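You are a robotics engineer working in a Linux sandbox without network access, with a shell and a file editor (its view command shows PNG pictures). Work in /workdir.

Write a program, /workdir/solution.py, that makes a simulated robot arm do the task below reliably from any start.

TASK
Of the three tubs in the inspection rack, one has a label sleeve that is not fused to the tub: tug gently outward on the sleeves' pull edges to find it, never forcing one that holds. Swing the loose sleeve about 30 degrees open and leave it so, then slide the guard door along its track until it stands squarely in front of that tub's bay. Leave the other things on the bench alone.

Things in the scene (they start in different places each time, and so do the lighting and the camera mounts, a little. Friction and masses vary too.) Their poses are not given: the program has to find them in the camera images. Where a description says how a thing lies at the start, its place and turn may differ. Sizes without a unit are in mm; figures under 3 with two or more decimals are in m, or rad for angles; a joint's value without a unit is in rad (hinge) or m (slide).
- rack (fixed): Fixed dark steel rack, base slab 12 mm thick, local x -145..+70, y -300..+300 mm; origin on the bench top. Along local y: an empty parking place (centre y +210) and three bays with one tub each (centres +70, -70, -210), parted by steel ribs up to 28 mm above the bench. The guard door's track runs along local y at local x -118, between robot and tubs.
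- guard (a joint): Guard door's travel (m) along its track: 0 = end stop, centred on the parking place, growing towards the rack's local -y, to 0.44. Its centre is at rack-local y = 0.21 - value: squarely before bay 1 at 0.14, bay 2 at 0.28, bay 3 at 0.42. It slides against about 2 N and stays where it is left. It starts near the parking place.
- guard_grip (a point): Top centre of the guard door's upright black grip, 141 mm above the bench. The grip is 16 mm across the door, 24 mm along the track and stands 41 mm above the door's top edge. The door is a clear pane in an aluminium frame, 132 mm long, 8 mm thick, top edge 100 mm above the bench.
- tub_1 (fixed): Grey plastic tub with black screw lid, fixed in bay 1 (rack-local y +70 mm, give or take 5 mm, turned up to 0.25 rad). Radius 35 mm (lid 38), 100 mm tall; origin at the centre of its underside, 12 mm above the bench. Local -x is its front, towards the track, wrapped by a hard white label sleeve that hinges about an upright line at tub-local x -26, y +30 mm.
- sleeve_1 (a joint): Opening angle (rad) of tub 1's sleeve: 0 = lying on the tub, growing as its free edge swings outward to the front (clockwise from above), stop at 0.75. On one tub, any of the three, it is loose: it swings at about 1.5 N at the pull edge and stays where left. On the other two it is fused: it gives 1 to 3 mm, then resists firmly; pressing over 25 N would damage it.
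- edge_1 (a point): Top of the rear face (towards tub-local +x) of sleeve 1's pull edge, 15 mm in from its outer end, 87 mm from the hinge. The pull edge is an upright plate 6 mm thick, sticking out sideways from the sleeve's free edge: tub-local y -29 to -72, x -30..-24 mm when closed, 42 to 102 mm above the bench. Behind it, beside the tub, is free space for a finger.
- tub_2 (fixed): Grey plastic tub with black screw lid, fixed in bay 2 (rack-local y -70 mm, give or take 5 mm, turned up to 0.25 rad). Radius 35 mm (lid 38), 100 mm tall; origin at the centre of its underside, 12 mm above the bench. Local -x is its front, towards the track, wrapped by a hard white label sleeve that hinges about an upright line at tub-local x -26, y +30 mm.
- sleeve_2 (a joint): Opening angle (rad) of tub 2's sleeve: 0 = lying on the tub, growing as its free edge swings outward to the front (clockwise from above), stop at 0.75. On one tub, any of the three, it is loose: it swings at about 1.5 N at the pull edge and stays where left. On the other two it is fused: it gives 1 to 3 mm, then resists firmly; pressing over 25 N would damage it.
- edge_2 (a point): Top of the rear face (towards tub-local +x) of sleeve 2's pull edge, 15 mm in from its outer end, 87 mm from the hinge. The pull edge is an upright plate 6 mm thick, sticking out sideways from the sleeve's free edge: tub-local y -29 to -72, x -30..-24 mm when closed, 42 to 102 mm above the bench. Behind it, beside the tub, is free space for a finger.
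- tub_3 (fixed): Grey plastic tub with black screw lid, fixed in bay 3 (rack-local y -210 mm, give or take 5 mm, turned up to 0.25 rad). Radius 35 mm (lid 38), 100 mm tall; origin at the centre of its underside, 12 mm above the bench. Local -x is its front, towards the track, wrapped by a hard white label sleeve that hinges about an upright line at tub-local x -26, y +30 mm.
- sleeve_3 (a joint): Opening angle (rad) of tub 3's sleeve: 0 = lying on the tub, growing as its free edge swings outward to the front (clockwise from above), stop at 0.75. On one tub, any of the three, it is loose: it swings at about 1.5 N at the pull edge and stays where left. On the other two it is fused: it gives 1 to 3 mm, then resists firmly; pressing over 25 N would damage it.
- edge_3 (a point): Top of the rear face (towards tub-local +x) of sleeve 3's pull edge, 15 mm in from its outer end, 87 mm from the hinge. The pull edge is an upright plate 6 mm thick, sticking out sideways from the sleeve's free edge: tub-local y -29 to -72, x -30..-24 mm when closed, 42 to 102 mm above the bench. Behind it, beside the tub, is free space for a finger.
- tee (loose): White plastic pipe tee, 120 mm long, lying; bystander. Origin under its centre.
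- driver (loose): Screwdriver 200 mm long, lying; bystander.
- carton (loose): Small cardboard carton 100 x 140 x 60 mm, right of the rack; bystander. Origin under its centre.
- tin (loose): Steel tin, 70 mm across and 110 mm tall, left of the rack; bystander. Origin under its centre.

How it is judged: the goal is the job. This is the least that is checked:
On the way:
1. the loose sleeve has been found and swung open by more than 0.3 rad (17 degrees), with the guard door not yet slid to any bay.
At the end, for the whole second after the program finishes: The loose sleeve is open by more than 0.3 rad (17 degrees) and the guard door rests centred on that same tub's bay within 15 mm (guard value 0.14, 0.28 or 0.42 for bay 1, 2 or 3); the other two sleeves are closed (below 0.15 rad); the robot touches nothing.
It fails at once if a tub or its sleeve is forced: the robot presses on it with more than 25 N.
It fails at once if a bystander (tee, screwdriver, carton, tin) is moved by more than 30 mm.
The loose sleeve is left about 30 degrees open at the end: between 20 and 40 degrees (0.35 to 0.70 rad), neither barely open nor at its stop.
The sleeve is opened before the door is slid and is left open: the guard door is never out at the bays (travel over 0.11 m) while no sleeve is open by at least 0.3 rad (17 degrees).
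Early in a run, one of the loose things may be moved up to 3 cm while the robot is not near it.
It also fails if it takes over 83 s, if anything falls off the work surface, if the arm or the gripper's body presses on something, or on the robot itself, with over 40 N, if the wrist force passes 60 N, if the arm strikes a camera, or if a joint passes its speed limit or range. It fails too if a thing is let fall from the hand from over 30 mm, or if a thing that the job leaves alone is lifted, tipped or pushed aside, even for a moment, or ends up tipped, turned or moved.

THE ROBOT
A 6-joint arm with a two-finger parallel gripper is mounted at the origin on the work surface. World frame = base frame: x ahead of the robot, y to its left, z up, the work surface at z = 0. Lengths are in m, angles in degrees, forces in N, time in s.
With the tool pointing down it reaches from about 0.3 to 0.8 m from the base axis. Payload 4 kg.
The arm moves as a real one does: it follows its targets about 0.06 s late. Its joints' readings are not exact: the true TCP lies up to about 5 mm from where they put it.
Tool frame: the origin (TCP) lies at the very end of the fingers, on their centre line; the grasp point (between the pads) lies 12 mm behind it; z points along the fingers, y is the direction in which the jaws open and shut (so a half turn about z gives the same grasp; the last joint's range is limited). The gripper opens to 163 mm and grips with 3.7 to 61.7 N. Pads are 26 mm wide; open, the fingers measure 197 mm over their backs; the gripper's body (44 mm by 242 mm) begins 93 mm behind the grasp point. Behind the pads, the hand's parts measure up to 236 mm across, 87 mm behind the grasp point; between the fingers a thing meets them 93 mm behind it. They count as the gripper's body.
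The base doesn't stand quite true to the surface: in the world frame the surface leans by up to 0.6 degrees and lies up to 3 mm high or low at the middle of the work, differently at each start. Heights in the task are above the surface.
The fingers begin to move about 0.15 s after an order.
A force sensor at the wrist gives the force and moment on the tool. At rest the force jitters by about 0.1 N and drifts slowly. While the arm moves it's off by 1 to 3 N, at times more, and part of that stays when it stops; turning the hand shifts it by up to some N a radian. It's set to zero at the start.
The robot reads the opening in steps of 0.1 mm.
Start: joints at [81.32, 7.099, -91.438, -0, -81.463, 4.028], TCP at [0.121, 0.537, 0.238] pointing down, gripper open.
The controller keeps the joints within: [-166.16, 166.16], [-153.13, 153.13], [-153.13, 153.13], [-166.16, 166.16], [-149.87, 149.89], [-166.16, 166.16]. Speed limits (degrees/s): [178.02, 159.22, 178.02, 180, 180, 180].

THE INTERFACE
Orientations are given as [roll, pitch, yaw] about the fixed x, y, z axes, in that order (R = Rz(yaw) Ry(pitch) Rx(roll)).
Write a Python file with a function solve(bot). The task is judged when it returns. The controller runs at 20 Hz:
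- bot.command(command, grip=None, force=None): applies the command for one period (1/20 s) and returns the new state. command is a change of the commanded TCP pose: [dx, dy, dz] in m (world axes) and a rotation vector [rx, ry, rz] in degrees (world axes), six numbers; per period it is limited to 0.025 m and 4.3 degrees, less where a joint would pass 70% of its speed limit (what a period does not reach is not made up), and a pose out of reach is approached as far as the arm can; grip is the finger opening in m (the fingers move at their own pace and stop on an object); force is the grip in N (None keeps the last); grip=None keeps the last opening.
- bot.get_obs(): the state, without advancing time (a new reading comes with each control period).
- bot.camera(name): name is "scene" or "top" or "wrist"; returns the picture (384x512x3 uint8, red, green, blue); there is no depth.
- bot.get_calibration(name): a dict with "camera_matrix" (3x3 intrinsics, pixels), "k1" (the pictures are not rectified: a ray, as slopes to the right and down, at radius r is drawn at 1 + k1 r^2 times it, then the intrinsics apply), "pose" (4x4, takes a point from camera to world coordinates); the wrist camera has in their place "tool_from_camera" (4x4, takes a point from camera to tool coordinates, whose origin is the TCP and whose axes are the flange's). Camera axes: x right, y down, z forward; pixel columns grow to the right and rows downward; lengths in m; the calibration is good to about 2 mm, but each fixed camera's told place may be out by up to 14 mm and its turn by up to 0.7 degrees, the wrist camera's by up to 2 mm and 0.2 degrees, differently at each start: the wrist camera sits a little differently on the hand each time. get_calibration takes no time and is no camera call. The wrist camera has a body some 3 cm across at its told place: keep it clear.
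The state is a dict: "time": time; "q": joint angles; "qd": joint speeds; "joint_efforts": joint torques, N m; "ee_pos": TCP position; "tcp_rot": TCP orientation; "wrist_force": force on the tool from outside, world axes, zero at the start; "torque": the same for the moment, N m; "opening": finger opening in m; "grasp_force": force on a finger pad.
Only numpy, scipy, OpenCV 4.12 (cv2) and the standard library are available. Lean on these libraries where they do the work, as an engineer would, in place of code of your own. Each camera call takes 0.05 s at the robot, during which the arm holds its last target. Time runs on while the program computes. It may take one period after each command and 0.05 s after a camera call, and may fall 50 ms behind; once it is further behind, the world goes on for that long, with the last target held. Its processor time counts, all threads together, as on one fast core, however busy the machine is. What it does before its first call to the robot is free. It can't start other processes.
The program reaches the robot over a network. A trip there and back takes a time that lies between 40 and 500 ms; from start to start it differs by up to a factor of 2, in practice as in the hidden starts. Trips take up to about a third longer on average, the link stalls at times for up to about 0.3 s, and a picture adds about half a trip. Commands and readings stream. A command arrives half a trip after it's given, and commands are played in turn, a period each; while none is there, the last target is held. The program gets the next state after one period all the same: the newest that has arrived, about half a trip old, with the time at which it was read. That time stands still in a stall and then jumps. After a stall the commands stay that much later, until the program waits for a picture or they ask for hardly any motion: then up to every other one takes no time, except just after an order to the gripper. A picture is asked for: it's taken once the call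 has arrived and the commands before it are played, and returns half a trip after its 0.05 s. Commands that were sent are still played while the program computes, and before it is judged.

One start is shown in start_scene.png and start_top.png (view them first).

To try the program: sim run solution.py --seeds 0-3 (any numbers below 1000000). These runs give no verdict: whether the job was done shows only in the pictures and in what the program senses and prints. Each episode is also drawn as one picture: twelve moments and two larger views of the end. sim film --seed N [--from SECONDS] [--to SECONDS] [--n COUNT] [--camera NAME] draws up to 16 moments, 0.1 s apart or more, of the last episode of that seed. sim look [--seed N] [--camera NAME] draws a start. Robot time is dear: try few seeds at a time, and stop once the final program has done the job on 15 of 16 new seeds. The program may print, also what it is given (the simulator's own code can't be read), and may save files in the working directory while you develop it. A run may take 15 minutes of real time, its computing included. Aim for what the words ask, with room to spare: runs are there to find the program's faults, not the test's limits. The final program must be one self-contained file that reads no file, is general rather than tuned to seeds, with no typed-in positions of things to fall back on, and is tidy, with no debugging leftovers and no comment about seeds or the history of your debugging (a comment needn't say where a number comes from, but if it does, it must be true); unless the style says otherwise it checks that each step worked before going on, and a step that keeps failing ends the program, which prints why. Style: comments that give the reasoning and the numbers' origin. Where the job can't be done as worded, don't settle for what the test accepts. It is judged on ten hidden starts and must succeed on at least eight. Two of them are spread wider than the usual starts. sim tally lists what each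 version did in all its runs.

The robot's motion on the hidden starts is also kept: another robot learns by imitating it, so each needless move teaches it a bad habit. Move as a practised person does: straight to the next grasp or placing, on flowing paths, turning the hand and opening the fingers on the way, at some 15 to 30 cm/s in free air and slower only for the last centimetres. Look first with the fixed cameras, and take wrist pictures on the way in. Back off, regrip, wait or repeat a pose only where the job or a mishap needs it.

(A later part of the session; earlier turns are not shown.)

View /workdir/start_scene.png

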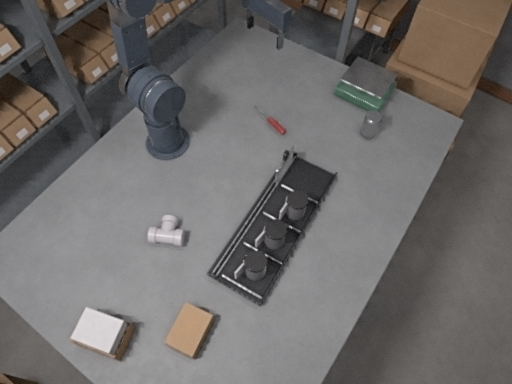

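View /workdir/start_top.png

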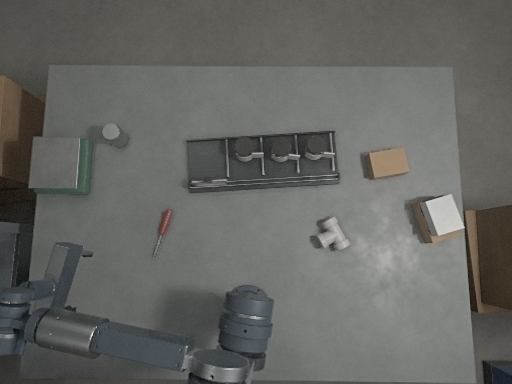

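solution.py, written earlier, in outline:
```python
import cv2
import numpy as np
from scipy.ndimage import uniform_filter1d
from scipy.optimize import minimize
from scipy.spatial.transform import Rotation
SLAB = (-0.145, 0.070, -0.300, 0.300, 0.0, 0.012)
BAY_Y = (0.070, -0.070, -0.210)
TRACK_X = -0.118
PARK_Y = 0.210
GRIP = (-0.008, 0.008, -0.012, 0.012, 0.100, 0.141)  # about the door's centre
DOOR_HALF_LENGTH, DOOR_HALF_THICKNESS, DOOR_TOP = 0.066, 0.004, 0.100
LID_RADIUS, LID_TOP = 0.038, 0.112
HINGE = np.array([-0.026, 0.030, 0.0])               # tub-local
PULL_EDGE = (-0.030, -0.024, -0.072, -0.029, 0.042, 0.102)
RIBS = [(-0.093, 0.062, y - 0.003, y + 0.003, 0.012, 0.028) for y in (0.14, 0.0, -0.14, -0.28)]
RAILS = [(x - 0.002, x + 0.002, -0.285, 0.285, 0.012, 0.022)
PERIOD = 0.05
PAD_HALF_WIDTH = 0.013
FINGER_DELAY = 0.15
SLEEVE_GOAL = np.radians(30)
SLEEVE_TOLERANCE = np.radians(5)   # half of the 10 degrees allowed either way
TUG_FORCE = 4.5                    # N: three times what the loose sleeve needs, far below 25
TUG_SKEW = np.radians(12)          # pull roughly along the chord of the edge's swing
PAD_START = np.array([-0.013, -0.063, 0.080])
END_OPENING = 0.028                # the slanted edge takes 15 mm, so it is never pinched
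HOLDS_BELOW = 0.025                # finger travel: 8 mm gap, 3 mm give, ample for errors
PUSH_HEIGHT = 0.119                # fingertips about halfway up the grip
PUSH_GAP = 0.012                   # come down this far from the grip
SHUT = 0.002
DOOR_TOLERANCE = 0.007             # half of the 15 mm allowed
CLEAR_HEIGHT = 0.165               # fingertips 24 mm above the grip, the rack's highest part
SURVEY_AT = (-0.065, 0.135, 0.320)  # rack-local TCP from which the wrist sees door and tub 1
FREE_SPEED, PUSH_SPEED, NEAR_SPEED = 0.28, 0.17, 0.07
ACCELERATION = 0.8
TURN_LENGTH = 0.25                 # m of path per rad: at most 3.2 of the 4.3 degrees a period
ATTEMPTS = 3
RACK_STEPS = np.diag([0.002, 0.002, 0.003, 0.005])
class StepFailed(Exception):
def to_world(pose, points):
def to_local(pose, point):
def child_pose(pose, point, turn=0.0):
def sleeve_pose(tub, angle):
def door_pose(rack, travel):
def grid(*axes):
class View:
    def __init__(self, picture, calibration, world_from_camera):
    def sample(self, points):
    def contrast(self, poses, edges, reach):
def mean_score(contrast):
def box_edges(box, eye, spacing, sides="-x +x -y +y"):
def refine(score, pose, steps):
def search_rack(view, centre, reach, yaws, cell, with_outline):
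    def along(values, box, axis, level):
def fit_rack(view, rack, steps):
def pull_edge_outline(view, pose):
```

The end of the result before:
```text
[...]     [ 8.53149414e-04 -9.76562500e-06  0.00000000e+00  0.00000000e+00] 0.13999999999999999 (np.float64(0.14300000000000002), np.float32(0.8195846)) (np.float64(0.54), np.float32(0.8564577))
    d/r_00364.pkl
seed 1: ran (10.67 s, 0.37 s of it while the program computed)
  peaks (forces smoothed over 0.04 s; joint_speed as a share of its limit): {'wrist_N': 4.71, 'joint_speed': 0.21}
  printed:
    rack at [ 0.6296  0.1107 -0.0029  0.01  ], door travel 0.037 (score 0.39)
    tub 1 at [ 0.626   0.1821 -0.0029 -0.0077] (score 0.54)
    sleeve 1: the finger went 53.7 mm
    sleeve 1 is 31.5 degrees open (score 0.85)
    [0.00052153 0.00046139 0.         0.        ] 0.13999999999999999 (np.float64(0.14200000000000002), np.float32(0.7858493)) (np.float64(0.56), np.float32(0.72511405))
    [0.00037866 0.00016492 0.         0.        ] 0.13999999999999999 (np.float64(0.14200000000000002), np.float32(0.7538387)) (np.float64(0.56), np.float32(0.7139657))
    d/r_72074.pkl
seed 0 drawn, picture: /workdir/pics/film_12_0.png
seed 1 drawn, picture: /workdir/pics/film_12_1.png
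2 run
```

```bash
cd /workdir; sim run dbg.py --seeds 2-4; cat > tr.py <<'E'
import pickle,sys,numpy as np,cv2
np.set_printoptions(precision=1,suppress=True,linewidth=200)
log,pics=pickle.load(open(sys.argv[1],'rb'))
P={p[4] for p in pics}
if len(sys.argv)>2:
  for i,(c,g,o) in enumerate(log):
    if i in P: print('PIC')
    if int(sys.argv[2])<=i<int(sys.argv[3]): print(i,'%.2f'%o['time'],'v%3.0f'%(np.linalg.norm(c[:3])*2e4),g,o['ee_pos']*1e3,'op %.1f'%(o['opening']*1e3),o['wrist_force'],'%.1f'%o['grasp_force'])
ims=[p[1][...,::-1] for p in pics]
while len(ims)%3: ims.append(ims[0]*0)
cv2.imwrite('d/a.png',np.vstack([np.hstack(ims[i:i+3]) for i in range(0,len(ims),3)]))
E
python3 tr.py d/r_72074.pkl 40 300
```

View /workdir/d/a.png

View /workdir/pics/film_12_0.png

```text
seed 2: ran (20.65 s, 0.38 s of it while the program computed)
  peaks (forces smoothed over 0.04 s; joint_speed as a share of its limit): {'wrist_N': 12.62, 'joint_speed': 0.25}
  printed:
    rack at [ 0.6672  0.0641 -0.0029 -0.0733], door travel 0.010 (score 0.54)
    tub 1 at [ 0.6738  0.1355 -0.0029 -0.2881] (score 0.74)
    sleeve 1: the finger went 12.0 mm
    tub 2 at [ 0.6587 -0.0037 -0.0029 -0.2453] (score 0.80)
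    sleeve 2: the finger went 11.1 mm
    tub 3 at [ 0.6485 -0.1426 -0.0029  0.0265] (score 0.91)
    sleeve 3: the finger went 53.7 mm
    sleeve 3 is 30.9 degrees open (score 0.63)
    [-2.34375000e-05  1.26953125e-03  0.00000000e+00  0.00000000e+00] 0.42 (np.float64(0.42000000000000004), np.float32(0.4968224)) (np.float64(0.56), np.float32(0.5321178))
    [-0.00024731  0.00124451  0.          0.        ] 0.42 (np.float64(0.42400000000000004), np.float32(0.49267823)) (np.float64(0.5700000000000001), np.float32(0.5791486))
    d/r_86475.pkl
seed 3: ran (15.57 s, 0.33 s of it while the program computed)
  peaks (forces smoothed over 0.04 s; joint_speed as a share of its limit): {'wrist_N': 11.72, 'joint_speed': 0.24}
  printed:
    rack at [ 0.5571 -0.1068 -0.0018  0.0343], door travel 0.029 (score 0.77)
    tub 1 at [ 0.5486 -0.0368 -0.0018 -0.1127] (score 0.91)
    sleeve 1: the finger went 11.4 mm
    tub 2 at [ 0.5615 -0.1796 -0.0018  0.0466] (score 0.96)
    sleeve 2: the finger went 54.0 mm
    sleeve 2 is 30.9 degrees open (score 0.98)
    [0.00010271 0.00041946 0.         0.        ] 0.28 (np.float64(0.2770000000000001), np.float32(0.5178858)) (np.float64(0.5800000000000001), np.float32(0.9631576))
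    [-0.00021582  0.00042139  0.          0.        ] 0.28 (np.float64(0.2770000000000001), np.float32(0.49628276)) (np.float64(0.5800000000000001), np.float32(0.9663283))
    d/r_39142.pkl
seed 4: ran (19.94 s, 0.3 s of it while the program computed)
  peaks (forces smoothed over 0.04 s; joint_speed as a share of its limit): {'wrist_N': 13.4, 'joint_speed': 0.23}
  printed:
    rack at [ 6.211e-01  8.030e-02 -3.000e-04 -1.629e-01], door travel 0.008 (score 0.52)
    tub 1 at [ 6.326e-01  1.497e-01 -3.000e-04 -2.882e-01] (score 0.70)
    sleeve 1: the finger went 11.4 mm
    tub 2 at [ 6.140e-01  1.240e-02 -3.000e-04 -1.758e-01] (score 0.73)
    sleeve 2: the finger went 9.9 mm
    tub 3 at [ 5.859e-01 -1.222e-01 -3.000e-04 -2.335e-01] (score 0.71)
    sleeve 3: the finger went 53.8 mm
    sleeve 3 is 30.9 degrees open (score 0.55)
    [-0.0013783   0.00159937  0.          0.        ] 0.42 (np.float64(0.42000000000000004), np.float32(0.5231088)) (np.float64(0.5800000000000001), np.float32(0.7057312))
    [-0.00137366  0.00153339  0.          0.        ] 0.42 (np.float64(0.42000000000000004), np.float32(0.5240737)) (np.float64(0.5800000000000001), np.float32(0.71569645))
    d/r_38538.pkl
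seed 2 drawn, picture: /workdir/pics/film_15_2.png
seed 3 drawn, picture: /workdir/pics/film_15_3.png
seed 4 drawn, picture: /workdir/pics/film_15_4.png
3 run
PIC
40 2.30 v193 None [519.8 289.9 314.8] op 136.8 [2.4 0.8 0.5] 0.0
41 2.35 v139 None [530.2 283.7 316.6] op 136.8 [0.9 0.7 1.1] 0.0
42 2.40 v100 None [539.3 278.3 318. ] op 136.8 [ 1.6 -1.2  1.8] 0.0
43 2.45 v 72 None [546.4 274.1 319. ] op 136.8 [ 1.1 -1.3  0.6] 0.0
44 2.50 v 58 None [551.4 271.1 319.5] op 136.8 [1.7 0.6 0.2] 0.0
45 2.55 v 34 None [554.5 269.1 319.8] op 136.8 [ 0.7  0.5 -0.5] 0.0
46 2.60 v 10 None [556.5 267.8 320.1] op 136.8 [0.3 0.7 0.1] 0.0
47 2.65 v  0 None [557.9 267.1 320.5] op 136.8 [0.8 0.5 0.5] 0.0
PIC
48 2.94 v  9 None [558.6 266.9 320.9] op 136.8 [-0.   0.6 -0. ] 0.0
49 2.99 v 26 None [558.6 266.9 320.9] op 136.8 [ 0.1  0.5 -0.1] 0.0
50 3.04 v 59 None [558.6 266.9 320.8] op 136.8 [ 0.2  0.5 -0.3] 0.0
51 3.09 v 94 None [558.6 266.8 320.7] op 136.8 [-0.1  0.9  0.3] 0.0
52 3.14 v136 None [559.1 266.1 319.2] op 136.8 [0.2 1.  1.1] 0.0
53 3.19 v175 None [559.7 264.3 315.3] op 136.8 [ 1.3  0.9 -0.3] 0.0
54 3.24 v214 None [559.5 260.8 309.5] op 136.8 [ 0.5  1.9 -0.9] 0.0
55 3.29 v246 None [558.7 255.8 302.1] op 136.8 [ 1.2  2.1 -0.7] 0.0
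56 3.34 v266 None [557.8 249.8 293.7] op 136.8 [-0.9  0.5 -0.6] 0.0
57 3.39 v272 None [557.  242.8 284.1] op 136.8 [ 0.9 -0.3  0.2] 0.0
58 3.44 v272 None [556.  235.  273.7] op 136.8 [ 1.1 -0.2  2.7] 0.0
59 3.49 v273 None [554.8 226.8 262.6] op 136.8 [-0.1 -0.5 -1.3] 0.0
60 3.54 v273 None [553.7 218.6 251.4] op 136.8 [-2.3 -0.2 -1.4] 0.0
61 3.59 v273 None [552.7 210.5 240.2] op 136.8 [-0.2  0.1 -2.3] 0.0
62 3.64 v273 None [551.9 202.5 229.1] op 136.8 [ 1.5 -0.2 -2.6] 0.0
63 3.69 v273 None [551.2 194.7 218. ] op 136.8 [-1.2 -0.4 -1.3] 0.0
64 3.74 v273 None [550.5 187.  206.8] op 136.8 [1.8 0.5 0.1] 0.0
65 3.79 v273 None [549.8 179.4 195.6] op 136.8 [1.7 0.5 0.3] 0.0
66 3.84 v273 None [549.  171.8 184.2] op 136.8 [-0.1  1.1 -0.7] 0.0
67 3.89 v262 None [548.3 164.4 172.9] op 136.8 [-1.  -0.4 -0.8] 0.0
68 3.94 v237 None [547.7 157.2 162.2] op 136.8 [-1.9 -0.8 -3.9] 0.0
69 3.99 v201 None [547.1 150.3 151.6] op 136.8 [-1.8  0.3 -0.4] 0.0
70 4.04 v162 None [546.5 144.2 141.2] op 136.8 [-0.   0.9 -0.3] 0.0
71 4.09 v143 None [545.7 139.1 131.5] op 136.8 [ 0.2 -0.6 -0.9] 0.0
72 4.14 v136 None [545.1 135.6 122.9] op 136.8 [0.6 0.2 0.4] 0.0
73 4.19 v134 None [545.  133.8 115.4] op 136.8 [-0.8 -1.1 -0.4] 0.0
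74 4.24 v126 None [545.5 133.5 108.8] op 136.8 [ 0.1 -0.5 -0.5] 0.0
75 4.29 v114 None [546.2 133.7 102.3] op 136.8 [0.6 0.3 0.5] 0.0
76 4.34 v 95 None [546.6 133.8  95.8] op 136.8 [ 0.6 -0.3  0.8] 0.0
77 4.39 v 63 None [546.5 133.8  89.4] op 136.8 [ 0.  -0.   1.5] 0.0
78 4.44 v 29 None [546.1 133.6  83.6] op 136.8 [-0.  -0.3  0.2] 0.0
79 4.49 v  8 None [545.4 133.4  79.1] op 136.8 [ 0.   0.9 -0.2] 0.0
80 4.54 v  0 None [544.9 133.3  76.5] op 136.8 [ 0.4  0.1 -0.4] 0.0
81 4.59 v  0 0.028 [544.9 133.3  75.8] op 136.8 [-0.   0.1 -0.5] 0.0
82 4.64 v  0 None [545.  133.3  75.8] op 136.8 [0.1 0.1 0. ] 0.0
83 4.69 v  0 None [545.1 133.3  75.8] op 136.8 [ 0.  -0.  -0.1] 0.0
84 4.74 v  0 None [545.1 133.3  75.9] op 136.8 [0.4 0.1 0.1] 0.0
85 4.79 v  0 None [545.2 133.4  76.1] op 133.5 [-0.1  0.2  0.4] 0.0
86 4.84 v  0 None [545.3 133.4  76.3] op 126.1 [0.3 0.2 0.2] 0.0
87 4.89 v  0 None [545.5 133.4  76.6] op 117.1 [ 1.7 -1.6 -0.4] 0.9
88 4.94 v  0 None [545.6 133.5  76.8] op 107.5 [ 1.7 -1.9 -0.2] 0.9
89 4.99 v  0 None [545.7 133.5  76.9] op 97.7 [ 1.2 -2.1 -0.1] 0.8
90 5.04 v  0 None [545.7 133.5  77. ] op 87.9 [ 1.3 -2.1  0. ] 1.0
91 5.09 v  0 None [545.8 133.5  77.1] op 78.1 [ 1.9 -1.5 -0. ] 1.1
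92 5.14 v  0 None [546.  133.6  77.1] op 68.2 [ 3.1  1.2 -0.2] 1.0
93 5.19 v  0 None [546.2 133.7  77.2] op 58.4 [3.1 1.2 0.6] 1.0
94 5.24 v  0 None [546.2 133.7  77.2] op 48.5 [2.9 1.2 0.3] 1.0
95 5.29 v  0 None [546.3 133.7  77.2] op 38.7 [2.9 0.9 0.3] 1.0
96 5.34 v  0 None [546.2 133.7  77.2] op 31.7 [2.5 0.7 0.2] 0.9
97 5.39 v  0 None [546.2 133.7  77.2] op 29.4 [2.2 0.7 0.3] 0.8
98 5.44 v  0 None [546.2 133.8  77.2] op 28.5 [2.4 0.5 0.5] 0.8
PIC
99 5.63 v  7 None [546.1 134.   77.2] op 28.0 [ 1.7 -0.3  0.6] 0.8
100 5.68 v 27 None [546.1 134.   77.2] op 28.0 [ 1.4 -0.6  0.5] 0.8
101 5.73 v 60 None [546.1 134.   77.3] op 28.0 [ 1.2 -0.4 -0.3] 0.8
102 5.78 v 99 None [546.1 134.   77.7] op 28.0 [ 2.2 -0.1 -2.1] 0.8
103 5.83 v140 None [545.2 133.8  79.1] op 28.0 [ 1.9 -0.3 -2.3] 0.8
104 5.88 v180 None [544.3 133.5  82.7] op 28.0 [ 1.  -0.5 -3.2] 0.8
105 5.93 v220 0.002 [544.1 133.4  88.9] op 28.0 [ 1.  -0.6 -2.8] 0.6
106 5.98 v244 None [544.6 133.6  97.7] op 28.0 [-2.1 -1.2 -1.5] 0.0
107 6.03 v241 None [545.4 133.8 108.7] op 28.0 [-0.  -1.2  0.8] 0.0
108 6.08 v218 None [546.4 134.1 121.2] op 28.0 [ 1.8 -1.   0.4] 0.0
109 6.13 v202 None [547.4 134.9 134.4] op 24.8 [ 1.3  0.3 -0.1] 0.0
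110 6.18 v210 None [548.2 137.3 146.8] op 17.2 [ 0.5 -0.4  1.4] 0.0
111 6.23 v234 None [548.5 142.  157.3] op 8.6 [-0.3  0.6  1.4] 0.0
112 6.28 v256 None [547.8 149.1 165.2] op 4.3 [ 1.  -1.3  1.3] 0.0
113 6.33 v267 None [545.9 158.7 170.5] op 2.9 [-0.2 -1.  -0.5] 0.0
114 6.38 v268 None [543.4 170.5 173.9] op 2.2 [-0.7  0.2 -0.2] 0.0
115 6.43 v268 None [540.6 183.5 176.1] op 2.1 [1.3 1.1 1.4] 0.0
116 6.48 v268 None [537.5 197.1 176.9] op 2.0 [-0.1 -0.3 -0.9] 0.0
117 6.53 v268 None [534.2 210.5 176.8] op 2.0 [0.4 0.7 0.2] 0.0
118 6.58 v268 None [531.  223.8 176.3] op 2.0 [-1.   0.4  1.2] 0.0
119 6.63 v268 None [527.9 236.9 175.8] op 2.0 [ 0.6 -0.5  0.2] 0.0
120 6.68 v260 None [524.9 250.  175.5] op 2.0 [-1.6 -1.7 -0.1] 0.0
121 6.73 v239 None [522.  263.1 175.4] op 2.0 [-0.4 -2.2  1.7] 0.0
122 6.78 v204 None [519.3 276.  175.5] op 2.0 [-1.9  1.5 -1. ] 0.0
123 6.83 v166 None [516.8 288.3 175.4] op 2.0 [-0.4  1.6 -2.9] 0.0
124 6.88 v147 None [514.6 299.2 174.9] op 2.0 [ 1.   1.3 -0.1] 0.0
125 6.93 v157 None [512.4 307.9 173.3] op 2.0 [-2.1  1.6  1.1] 0.0
126 6.98 v183 None [511.1 314.3 169.5] op 2.0 [-0.5  1.   1.1] 0.0
127 7.03 v192 None [511.3 319.  163.6] op 2.0 [0.5 1.5 1.4] 0.0
128 7.08 v171 None [511.9 321.6 155.6] op 2.0 [0.4 1.7 1.8] 0.0
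129 7.13 v130 None [511.7 322.  145.7] op 2.0 [-0.2  2.8  1.5] 0.0
130 7.18 v 98 None [510.8 321.3 135.3] op 2.0 [-0.7  1.2 -1.7] 0.0
131 7.23 v 84 None [509.4 320.2 126.3] op 2.0 [ 0.1  0.1 -2.4] 0.0
132 7.28 v 81 None [508.2 318.2 119.6] op 2.0 [ 0.4 -0.6 -1.9] 0.0
133 7.33 v 74 None [507.6 314.8 115.6] op 2.0 [-0.2  0.6 -0.1] 0.0
134 7.38 v 84 None [507.5 310.5 113.8] op 2.0 [-0.5  0.2 -0.4] 0.0
135 7.43 v109 None [508.  306.2 113.8] op 2.0 [-0.6  0.8 -0.5] 0.9
136 7.48 v141 None [508.8 302.1 114.9] op 2.0 [-0.5  3.  -1.6] 1.3
137 7.53 v162 None [509.5 297.4 116.1] op 2.0 [-1.2  3.6 -2.7] 1.4
138 7.58 v170 None [510.  292.3 116.8] op 2.0 [-1.7  4.1 -2.6] 1.5
139 7.63 v170 None [510.2 283.3 117.1] op 2.0 [-2.1  3.9 -2.7] 1.6
140 7.68 v170 None [510.2 274.5 117.1] op 2.0 [-0.6  1.6  0.2] 1.6
141 7.73 v170 None [510.2 265.3 117.1] op 2.0 [-1.2  2.5  1.5] 1.5
142 7.78 v170 None [510.2 256.3 117.1] op 2.0 [-1.   1.8 -0.3] 1.5
143 7.83 v169 None [510.2 247.5 117.1] op 2.0 [-2.5  4.5  1.1] 1.5
144 7.88 v159 None [510.2 238.9 117.1] op 2.0 [-1.8  4.1  0.5] 1.5
145 7.93 v135 None [510.3 230.4 117.1] op 2.0 [-2.4  2.3  2.6] 1.5
146 7.98 v 95 None [510.4 222.4 117. ] op 2.0 [-2.7  3.   2.8] 1.4
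147 8.03 v 59 None [510.5 215.1 116.9] op 2.0 [-2.7  3.5  1.5] 1.3
148 8.08 v 27 None [510.6 209.5 116.9] op 2.0 [-2.   2.1  1.8] 1.1
149 8.13 v 10 None [510.6 205.8 116.9] op 2.0 [-1.2  1.9  1.2] 1.0
150 8.18 v  9 None [510.7 204.  116.9] op 2.0 [-1.2  1.8  0.7] 0.9
151 8.23 v 27 None [510.9 203.7 116.8] op 2.0 [-0.3  1.6 -0.4] 0.4
152 8.28 v 60 0.1 [510.9 203.7 116.8] op 2.0 [ 0.   1.  -0.1] 0.1
153 8.33 v 98 None [510.9 203.7 116.8] op 2.0 [ 0.5  0.9 -0.2] 0.2
154 8.38 v140 None [510.3 203.4 117.5] op 2.0 [ 1.5  2.5 -1.9] 1.0
155 8.43 v179 None [509.3 202.9 119.6] op 2.0 [ 1.2  2.4 -3. ] 1.0
156 8.48 v199 None [508.4 202.6 126. ] op 5.2 [ 0.2  2.1 -3.7] 0.5
157 8.53 v192 None [508.6 203.2 134.9] op 12.8 [-0.7  0.5 -1.2] 0.0
158 8.58 v160 None [509.5 204.2 145.7] op 21.8 [ 0.6  1.8 -1. ] 0.0
159 8.63 v120 None [510.5 205.4 157.1] op 31.4 [0.2 1.2 0.3] 0.0
160 8.68 v 77 None [511.5 206.4 167.3] op 41.0 [ 0.7  0.8 -0.3] 0.0
161 8.73 v 42 None [512.2 207.3 175.4] op 51.0 [ 1.3 -0.   0.5] 0.0
162 8.78 v 15 None [512.5 207.9 180.6] op 60.8 [1.1 0.4 0.8] 0.0
163 8.83 v  4 None [512.3 208.3 183.1] op 70.6 [0.6 0.1 1.1] 0.0
164 8.88 v  0 None [511.7 208.3 183.4] op 80.5 [0.  0.1 0.1] 0.0
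PIC
165 9.14 v  0 None [511.  208.6 183.2] op 99.8 [0.4 0.5 0.2] 0.0
```

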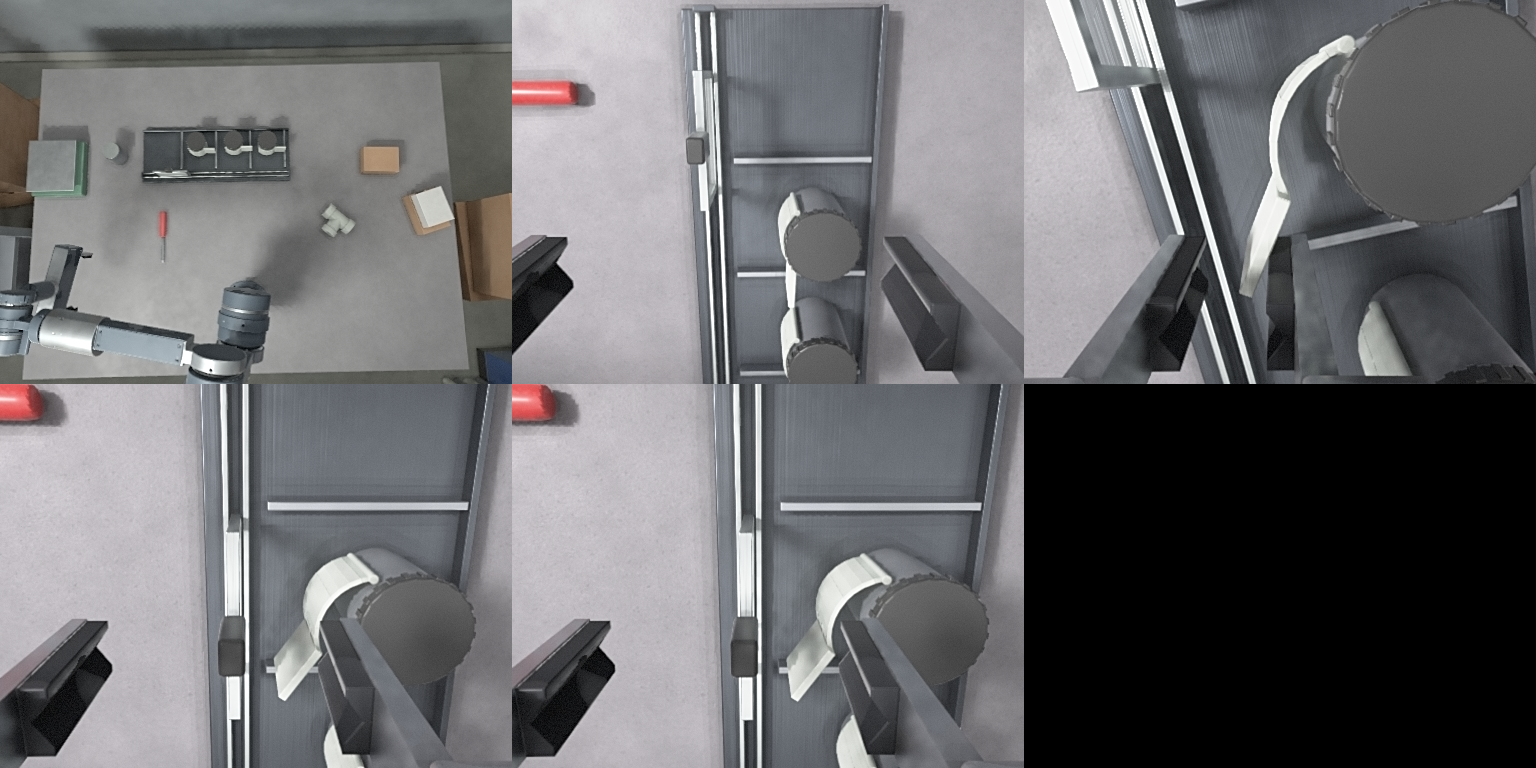

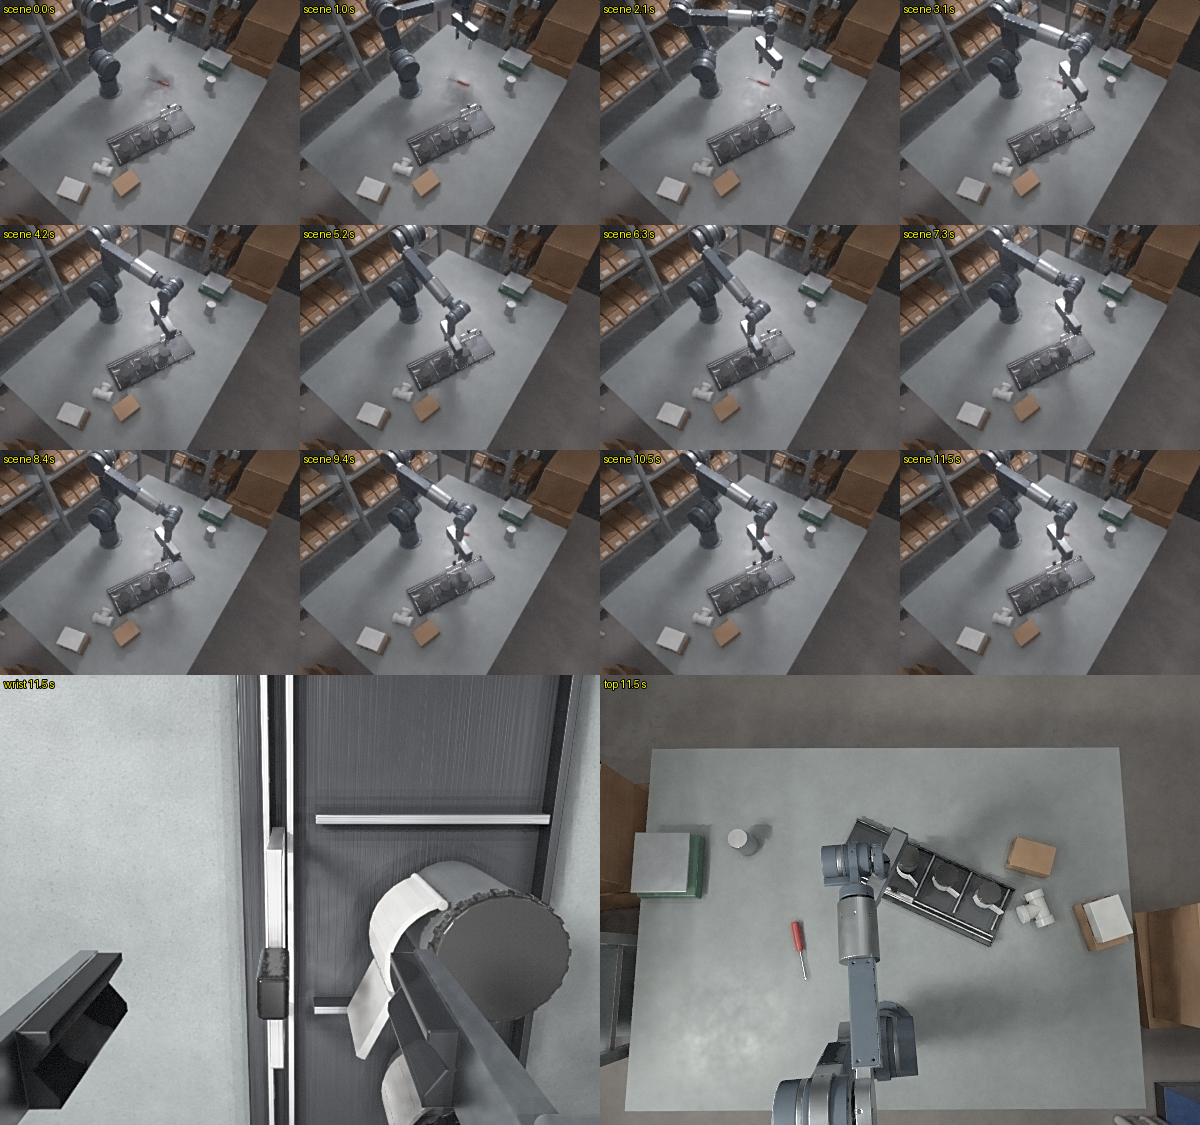

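```bash
cd /workdir; python3 tr.py d/r_38538.pkl 75 165
```

View /workdir/d/a.png

```text
PIC
PIC
75 4.27 v135 None [546.3 135.8 149.5] op 136.8 [-0.9  1.   0.3] 0.0
76 4.33 v125 None [549.8 134.7 144.8] op 136.8 [1.1 0.6 0.3] 0.0
77 4.37 v113 None [549.4 132.3 137.7] op 136.8 [ 0.4  1.3 -0.6] 0.0
78 4.42 v 93 None [546.7 129.2 127.7] op 136.8 [-0.3 -0.4  0.5] 0.0
79 4.47 v 60 None [544.5 127.3 118.3] op 136.8 [-1.   0.3 -1.1] 0.0
80 4.52 v 27 None [543.5 126.6 110. ] op 136.8 [-0.4  1.2 -0.6] 0.0
81 4.57 v  7 None [543.4 126.5 102.6] op 136.8 [-0.3  2.3 -1.1] 0.0
82 4.62 v  0 0.028 [543.5 126.5  94.8] op 136.8 [ 0.6  0.6 -0.5] 0.0
83 4.67 v  0 None [543.3 126.5  89.7] op 136.8 [ 0.8  1.2 -0.9] 0.0
84 4.72 v  0 None [542.8 126.4  84.5] op 136.8 [ 0.6  0.2 -1.3] 0.0
85 4.78 v  0 None [542.1 126.1  80.4] op 136.8 [ 0.4 -0.  -0.3] 0.0
86 4.82 v  0 None [541.7 126.   79. ] op 136.8 [ 0.2  0.1 -0. ] 0.0
87 4.88 v  0 None [541.7 126.   78.8] op 136.8 [0.5 0.7 0.5] 0.0
88 4.92 v  0 None [541.8 126.   78.8] op 136.8 [0.3 0.8 0.2] 0.0
89 4.97 v  0 None [541.8 125.8  78.8] op 136.5 [-0.2  0.6  0. ] 0.0
90 5.02 v  0 None [541.9 125.8  79. ] op 131.3 [ 0.1  0.5 -0. ] 0.0
91 5.07 v  0 None [542.  125.7  79.2] op 123.1 [-0.2  1.  -0.3] 0.0
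92 5.12 v  0 None [542.5 125.5  79.5] op 115.6 [ 7.  -7.9 -5. ] 4.6
93 5.17 v  0 None [543.  125.2  79.6] op 114.5 [ 7.3 -5.7 -9.5] 4.6
94 5.22 v  0 None [543.2 125.1  79.6] op 114.1 [  8.   -4.6 -10.1] 4.6
95 5.27 v  0 None [543.3 125.1  79.6] op 114.0 [ 7.8 -4.5 -9.9] 4.6
96 5.32 v  0 None [543.3 125.1  79.6] op 114.0 [ 7.6 -4.5 -9.6] 4.6
97 5.37 v  0 0.13680764378521096 [543.3 125.1  79.6] op 114.0 [  7.7  -4.3 -10. ] 4.6
98 5.42 v  0 None [543.3 125.1  79.6] op 114.0 [ 7.9 -4.2 -9.7] 4.6
99 5.47 v  0 None [543.3 125.1  79.6] op 114.0 [ 7.7 -4.4 -9.8] 4.6
100 5.53 v  0 None [543.3 125.1  79.6] op 114.0 [ 7.7 -4.5 -9.8] 4.6
101 5.57 v  7 None [543.3 125.1  79.6] op 114.0 [ 7.7 -4.4 -9.8] 4.6
102 5.62 v 27 None [543.3 125.1  79.6] op 114.0 [ 7.7 -4.4 -9.8] 4.6
103 5.67 v 60 None [543.2 125.1  79.6] op 114.2 [ 4.3 -3.6 -6.3] 3.0
104 5.72 v100 None [543.3 125.1  79.7] op 119.4 [0.2 0.2 0.3] 0.0
105 5.77 v140 None [543.3 125.2  79.8] op 127.6 [0.1 0.5 0.2] 0.0
106 5.82 v180 None [543.4 125.2  80.1] op 133.5 [0.1 0.2 0.3] 0.0
107 5.87 v216 None [542.7 125.   80.9] op 135.7 [ 0.2  0.1 -0.7] 0.0
108 5.92 v227 None [541.  124.5  82.6] op 136.4 [-0.5 -0.2 -1.4] 0.0
109 5.97 v215 None [539.4 124.   87.4] op 136.6 [ 0.7 -0.7 -1.7] 0.0
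110 6.03 v196 None [539.1 123.9  94.6] op 136.8 [-0.3 -0.3 -1. ] 0.0
111 6.07 v200 None [539.4 124.  102.7] op 136.8 [ 0.6  0.5 -1.4] 0.0
112 6.12 v225 None [540.1 124.2 114.2] op 136.8 [-0.4  0.3 -1.3] 0.0
113 6.17 v253 None [541.  124.1 128.5] op 136.8 [ 0.3  1.7 -1.4] 0.0
114 6.22 v270 None [541.7 122.4 140.1] op 136.8 [1.4 2.3 0.7] 0.0
115 6.27 v274 None [542.1 119.2 148.4] op 136.8 [-0.6  1.   0.4] 0.0
116 6.32 v274 None [542.  112.5 156. ] op 136.8 [-0.6  1.1  0.7] 0.0
117 6.37 v274 None [542.  103.1 162.2] op 136.8 [-0.5  2.   0.7] 0.0
118 6.42 v266 None [542.   91.3 166.7] op 136.8 [1.5 0.9 0.2] 0.0
119 6.47 v244 None [541.4  77.9 169.1] op 136.8 [-0.8 -1.2 -0.9] 0.0
120 6.52 v210 None [540.   63.7 169.7] op 136.8 [0.9 1.5 0.2] 0.0
121 6.57 v171 None [538.1  49.5 169.3] op 136.8 [ 0.9  1.5 -0.3] 0.0
122 6.62 v131 None [535.9  33.2 168.5] op 136.8 [ 0.   1.  -0.5] 0.0
123 6.67 v 89 None [534.5  22.  168.1] op 136.8 [-0.  -0.9  0. ] 0.0
124 6.72 v 54 None [533.3   9.6 167.9] op 136.8 [-0.4  0.6 -0.4] 0.0
125 6.77 v 23 None [532.3  -1.2 167.9] op 136.8 [-0.3 -0.  -1.5] 0.0
126 6.82 v  9 None [531.5 -10.  167.9] op 136.8 [-0.1  0.6 -1.3] 0.0
127 6.87 v  0 None [531.  -16.7 168. ] op 136.8 [-0.1 -0.2 -0.6] 0.0
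PIC
128 7.17 v  7 None [529.2 -25.1 166.6] op 136.8 [0.1 0.4 0.1] 0.0
129 7.22 v 27 None [529.1 -25.1 166.4] op 136.8 [0.  0.2 0.1] 0.0
130 7.28 v 60 None [529.2 -25.1 166.2] op 136.8 [0.1 0.3 0.6] 0.0
131 7.33 v100 None [529.5 -25.1 165.4] op 136.8 [1.  0.5 1.2] 0.0
132 7.38 v139 None [529.8 -25.1 163.1] op 136.8 [-0.3 -0.3  0.5] 0.0
133 7.43 v179 None [529.9 -25.  157.7] op 136.8 [0.1 0.6 0.7] 0.0
134 7.47 v207 None [529.5 -24.6 151.9] op 136.8 [-0.   1.1  2.1] 0.0
135 7.53 v207 None [528.7 -23.9 141.1] op 136.8 [0.5 0.8 1.3] 0.0
136 7.58 v181 None [527.9 -23.4 132.2] op 136.8 [-0.6  0.3  1.8] 0.0
137 7.62 v147 None [526.8 -22.9 121. ] op 136.8 [0.2 1.3 0.7] 0.0
138 7.68 v127 None [525.5 -22.8 108.9] op 136.8 [1.1 0.8 0.4] 0.0
139 7.72 v116 None [524.8 -22.8 101.6] op 136.8 [ 0.5  0.1 -0. ] 0.0
140 7.78 v 98 None [524.7 -22.8  94.6] op 136.8 [ 0.5 -1.1 -0.2] 0.0
141 7.83 v 67 None [525.3 -22.7  88.4] op 136.8 [ 0.7  0.3 -1. ] 0.0
142 7.88 v 32 None [525.9 -22.6  84.9] op 136.8 [ 1.7  0.6 -0. ] 0.0
143 7.92 v 10 None [526.2 -22.4  81.6] op 136.8 [ 0.3  1.3 -0.7] 0.0
144 7.98 v  1 None [526.1 -22.2  79.5] op 136.8 [-0.   1.  -0.6] 0.0
145 8.03 v  0 0.028 [526.3 -21.9  79.2] op 136.8 [0.1 0.8 0.2] 0.0
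146 8.07 v  0 None [526.3 -21.8  79.2] op 136.8 [-0.1  0.3 -0.4] 0.0
147 8.12 v  0 None [526.4 -21.8  79.2] op 136.8 [0.1 0.3 0. ] 0.0
148 8.18 v  0 None [526.4 -21.7  79.2] op 136.5 [ 0.1  0.4 -0.2] 0.0
149 8.22 v  0 None [526.4 -21.7  79.2] op 132.6 [0.2 0.6 0. ] 0.0
150 8.28 v  0 None [526.4 -21.7  79.2] op 124.6 [ 0.3  0.6 -0. ] 0.0
151 8.32 v  0 None [527.1 -21.8  79.4] op 117.6 [  5.9 -11.2  -1.2] 4.5
152 8.38 v  0 None [527.4 -21.7  79.4] op 116.9 [ 6.6 -7.4 -3.3] 4.0
153 8.43 v  0 None [527.5 -21.7  79.4] op 116.8 [ 6.3 -8.5 -3.7] 4.0
154 8.47 v  0 None [527.5 -21.7  79.4] op 116.9 [ 6.3 -8.2 -3.8] 3.9
155 8.53 v  0 None [527.5 -21.7  79.4] op 116.9 [ 6.3 -8.4 -3.8] 3.9
156 8.57 v  0 0.13680764378521096 [527.5 -21.7  79.4] op 116.9 [ 6.2 -8.3 -3.8] 3.9
157 8.62 v  0 None [527.5 -21.7  79.4] op 116.9 [ 6.3 -8.2 -3.7] 3.9
158 8.68 v  0 None [527.5 -21.7  79.4] op 116.9 [ 6.  -8.4 -3.7] 3.9
159 8.72 v  0 None [527.5 -21.7  79.4] op 116.9 [ 6.2 -8.3 -3.6] 3.9
160 8.78 v  7 None [527.4 -21.6  79.3] op 121.1 [ 0.1  0.4 -0.1] 0.0
161 8.83 v 27 None [527.4 -21.6  79.4] op 130.3 [-0.   0.6 -0.2] 0.0
162 8.88 v 60 None [527.4 -21.6  79.6] op 134.0 [ 0.3  0.1 -0.4] 0.0
163 8.93 v100 None [526.8 -21.6  80.2] op 135.9 [ 0.4  0.8 -0.2] 0.0
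164 8.97 v140 None [525.2 -21.7  81.8] op 136.5 [ 1.   0.5 -1.2] 0.0
PIC
PIC
PIC
```

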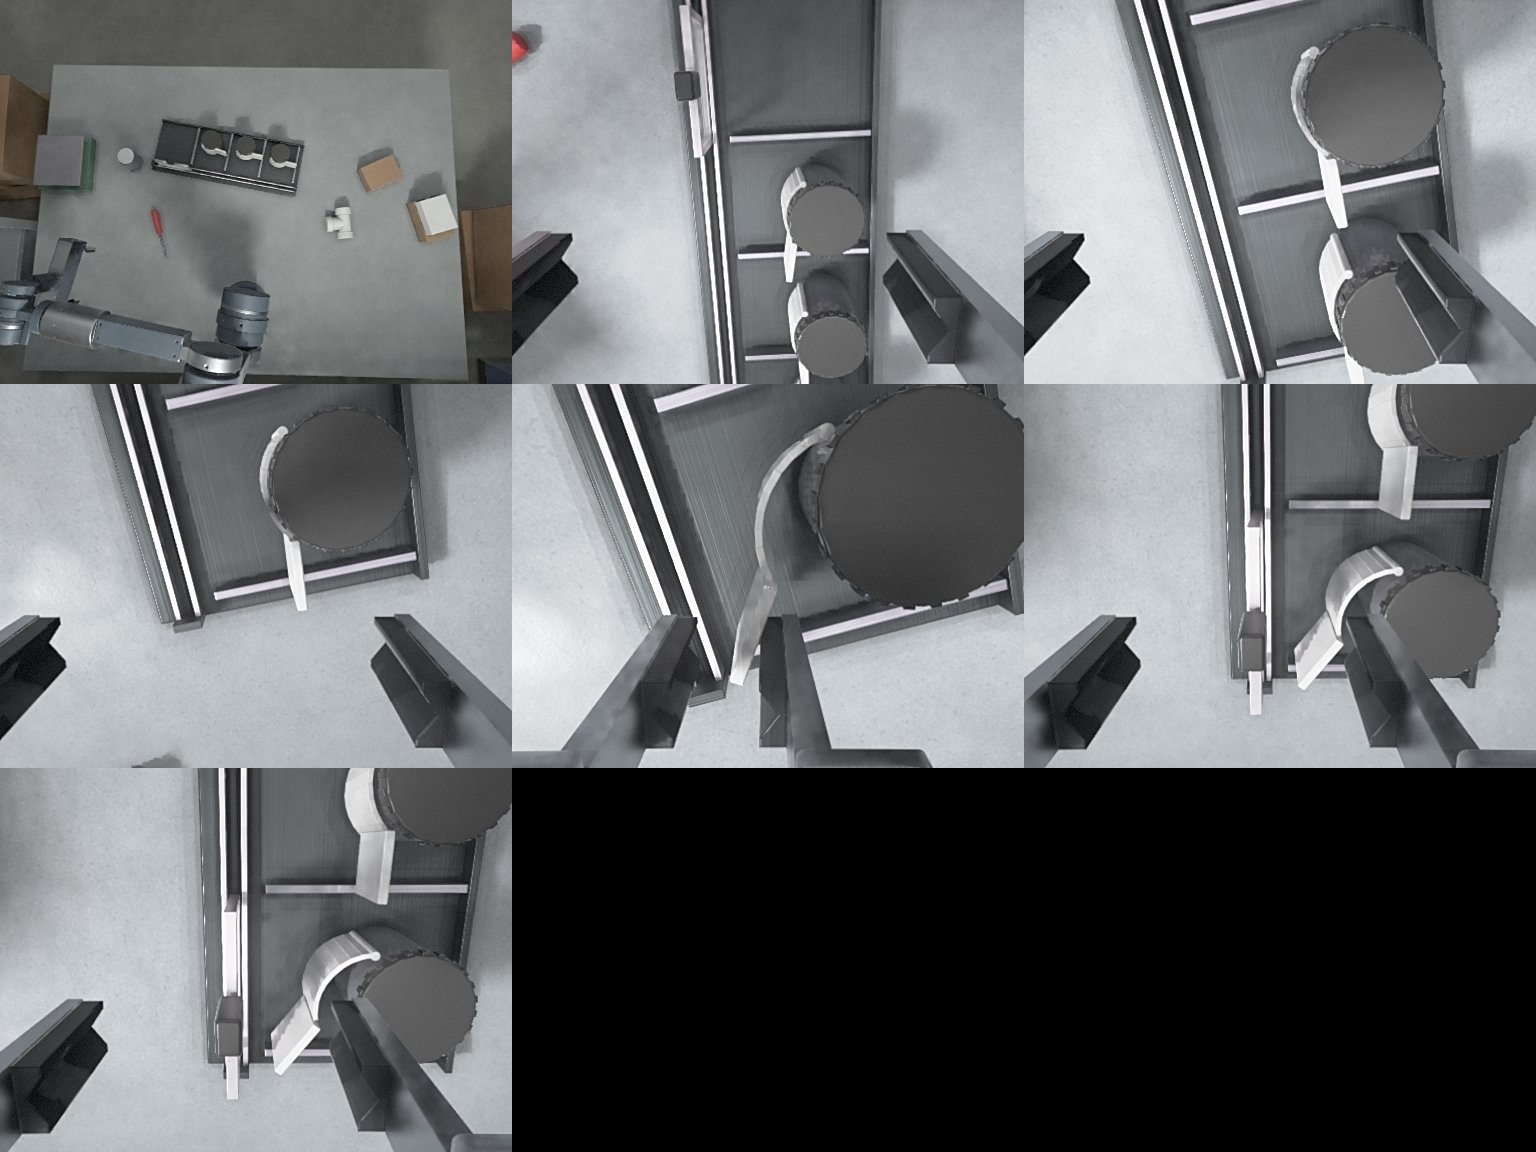

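```bash
cd /workdir; cat > m2.py <<'E'
from solution import *
import pickle
np.set_printoptions(precision=2,suppress=True,linewidth=200)
def tool(o):
    T=np.eye(4); T[:3,:3]=Rotation.from_euler('xyz',o['tcp_rot'],degrees=True).as_matrix(); T[:3,3]=o['ee_pos']; return T
out=[]
for f,tub,k,a in (('38538',(.5859,-.1222,-.0003,-.2335),4,30.9),('72074',(.626,.1821,-.0029,-.0077),2,31.5),('39142',(.5615,-.1796,-.0018,.0466),3,30.9)):
    log,pics=pickle.load(open(f'd/r_{f}.pkl','rb')); n,im,c,o,_=pics[k]
    v=View(im,c,tool(o)@c['tool_from_camera']); sp=sleeve_pose(np.array(tub),np.radians(a))
    G=grid(np.arange(.045,-.08,-.0002),np.arange(-.06,.01,.0002),[.102])[:,:,0][...,[1,0,2]]
    I=(np.exp(v.sample(to_world(sp,G)))-10).clip(0,255); I=cv2.cvtColor(np.nan_to_num(I).astype(np.uint8),cv2.COLOR_GRAY2BGR)
    for r in (.036,.040): cv2.circle(I,(300,225),int(r/.0002),(0,0,255),1)
    cv2.rectangle(I,(150,370),(180,585),(0,255,0)); out.append(I)
cv2.imwrite('d/a.png',np.hstack(out))
E
python3 m2.py; time (for s in $(seq 100 123); do sim look --seed $s --camera top >/dev/null; done); ls pics; python3 -c "
import cv2;print(cv2.imread('pics/look_100.png').shape)"
```

View /workdir/d/a.png

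```text
film_10_0.png
film_10_1.png
film_10_2.png
film_10_3.png
film_12_0.png
film_12_1.png
film_15_2.png
film_15_3.png
film_15_4.png
look_1.png
look_10.png
look_11.png
look_12.png
look_13.png
look_14.png
look_15.png
look_16.png
look_17.png
look_18.png
look_19.png
look_2.png
look_20.png
look_21.png
look_22.png
look_23.png
look_24.png
look_25.png
look_3.png
look_4.png
look_5.png
look_6.png
look_7.png
look_8.png
look_9.png

real	0m37.038s
user	0m0.662s
sys	0m0.222s
[ WARN:0@0.008] global loadsave.cpp:275 findDecoder imread_('pics/look_100.png'): can't open/read file: check file path/integrity
Traceback (most recent call last):
  File "<string>", line 2, in <module>
    import cv2;print(cv2.imread('pics/look_100.png').shape)
                     ^^^^^^^^^^^^^^^^^^^^^^^^^^^^^^^^^^^^^
AttributeError: 'NoneType' object has no attribute 'shape'
```

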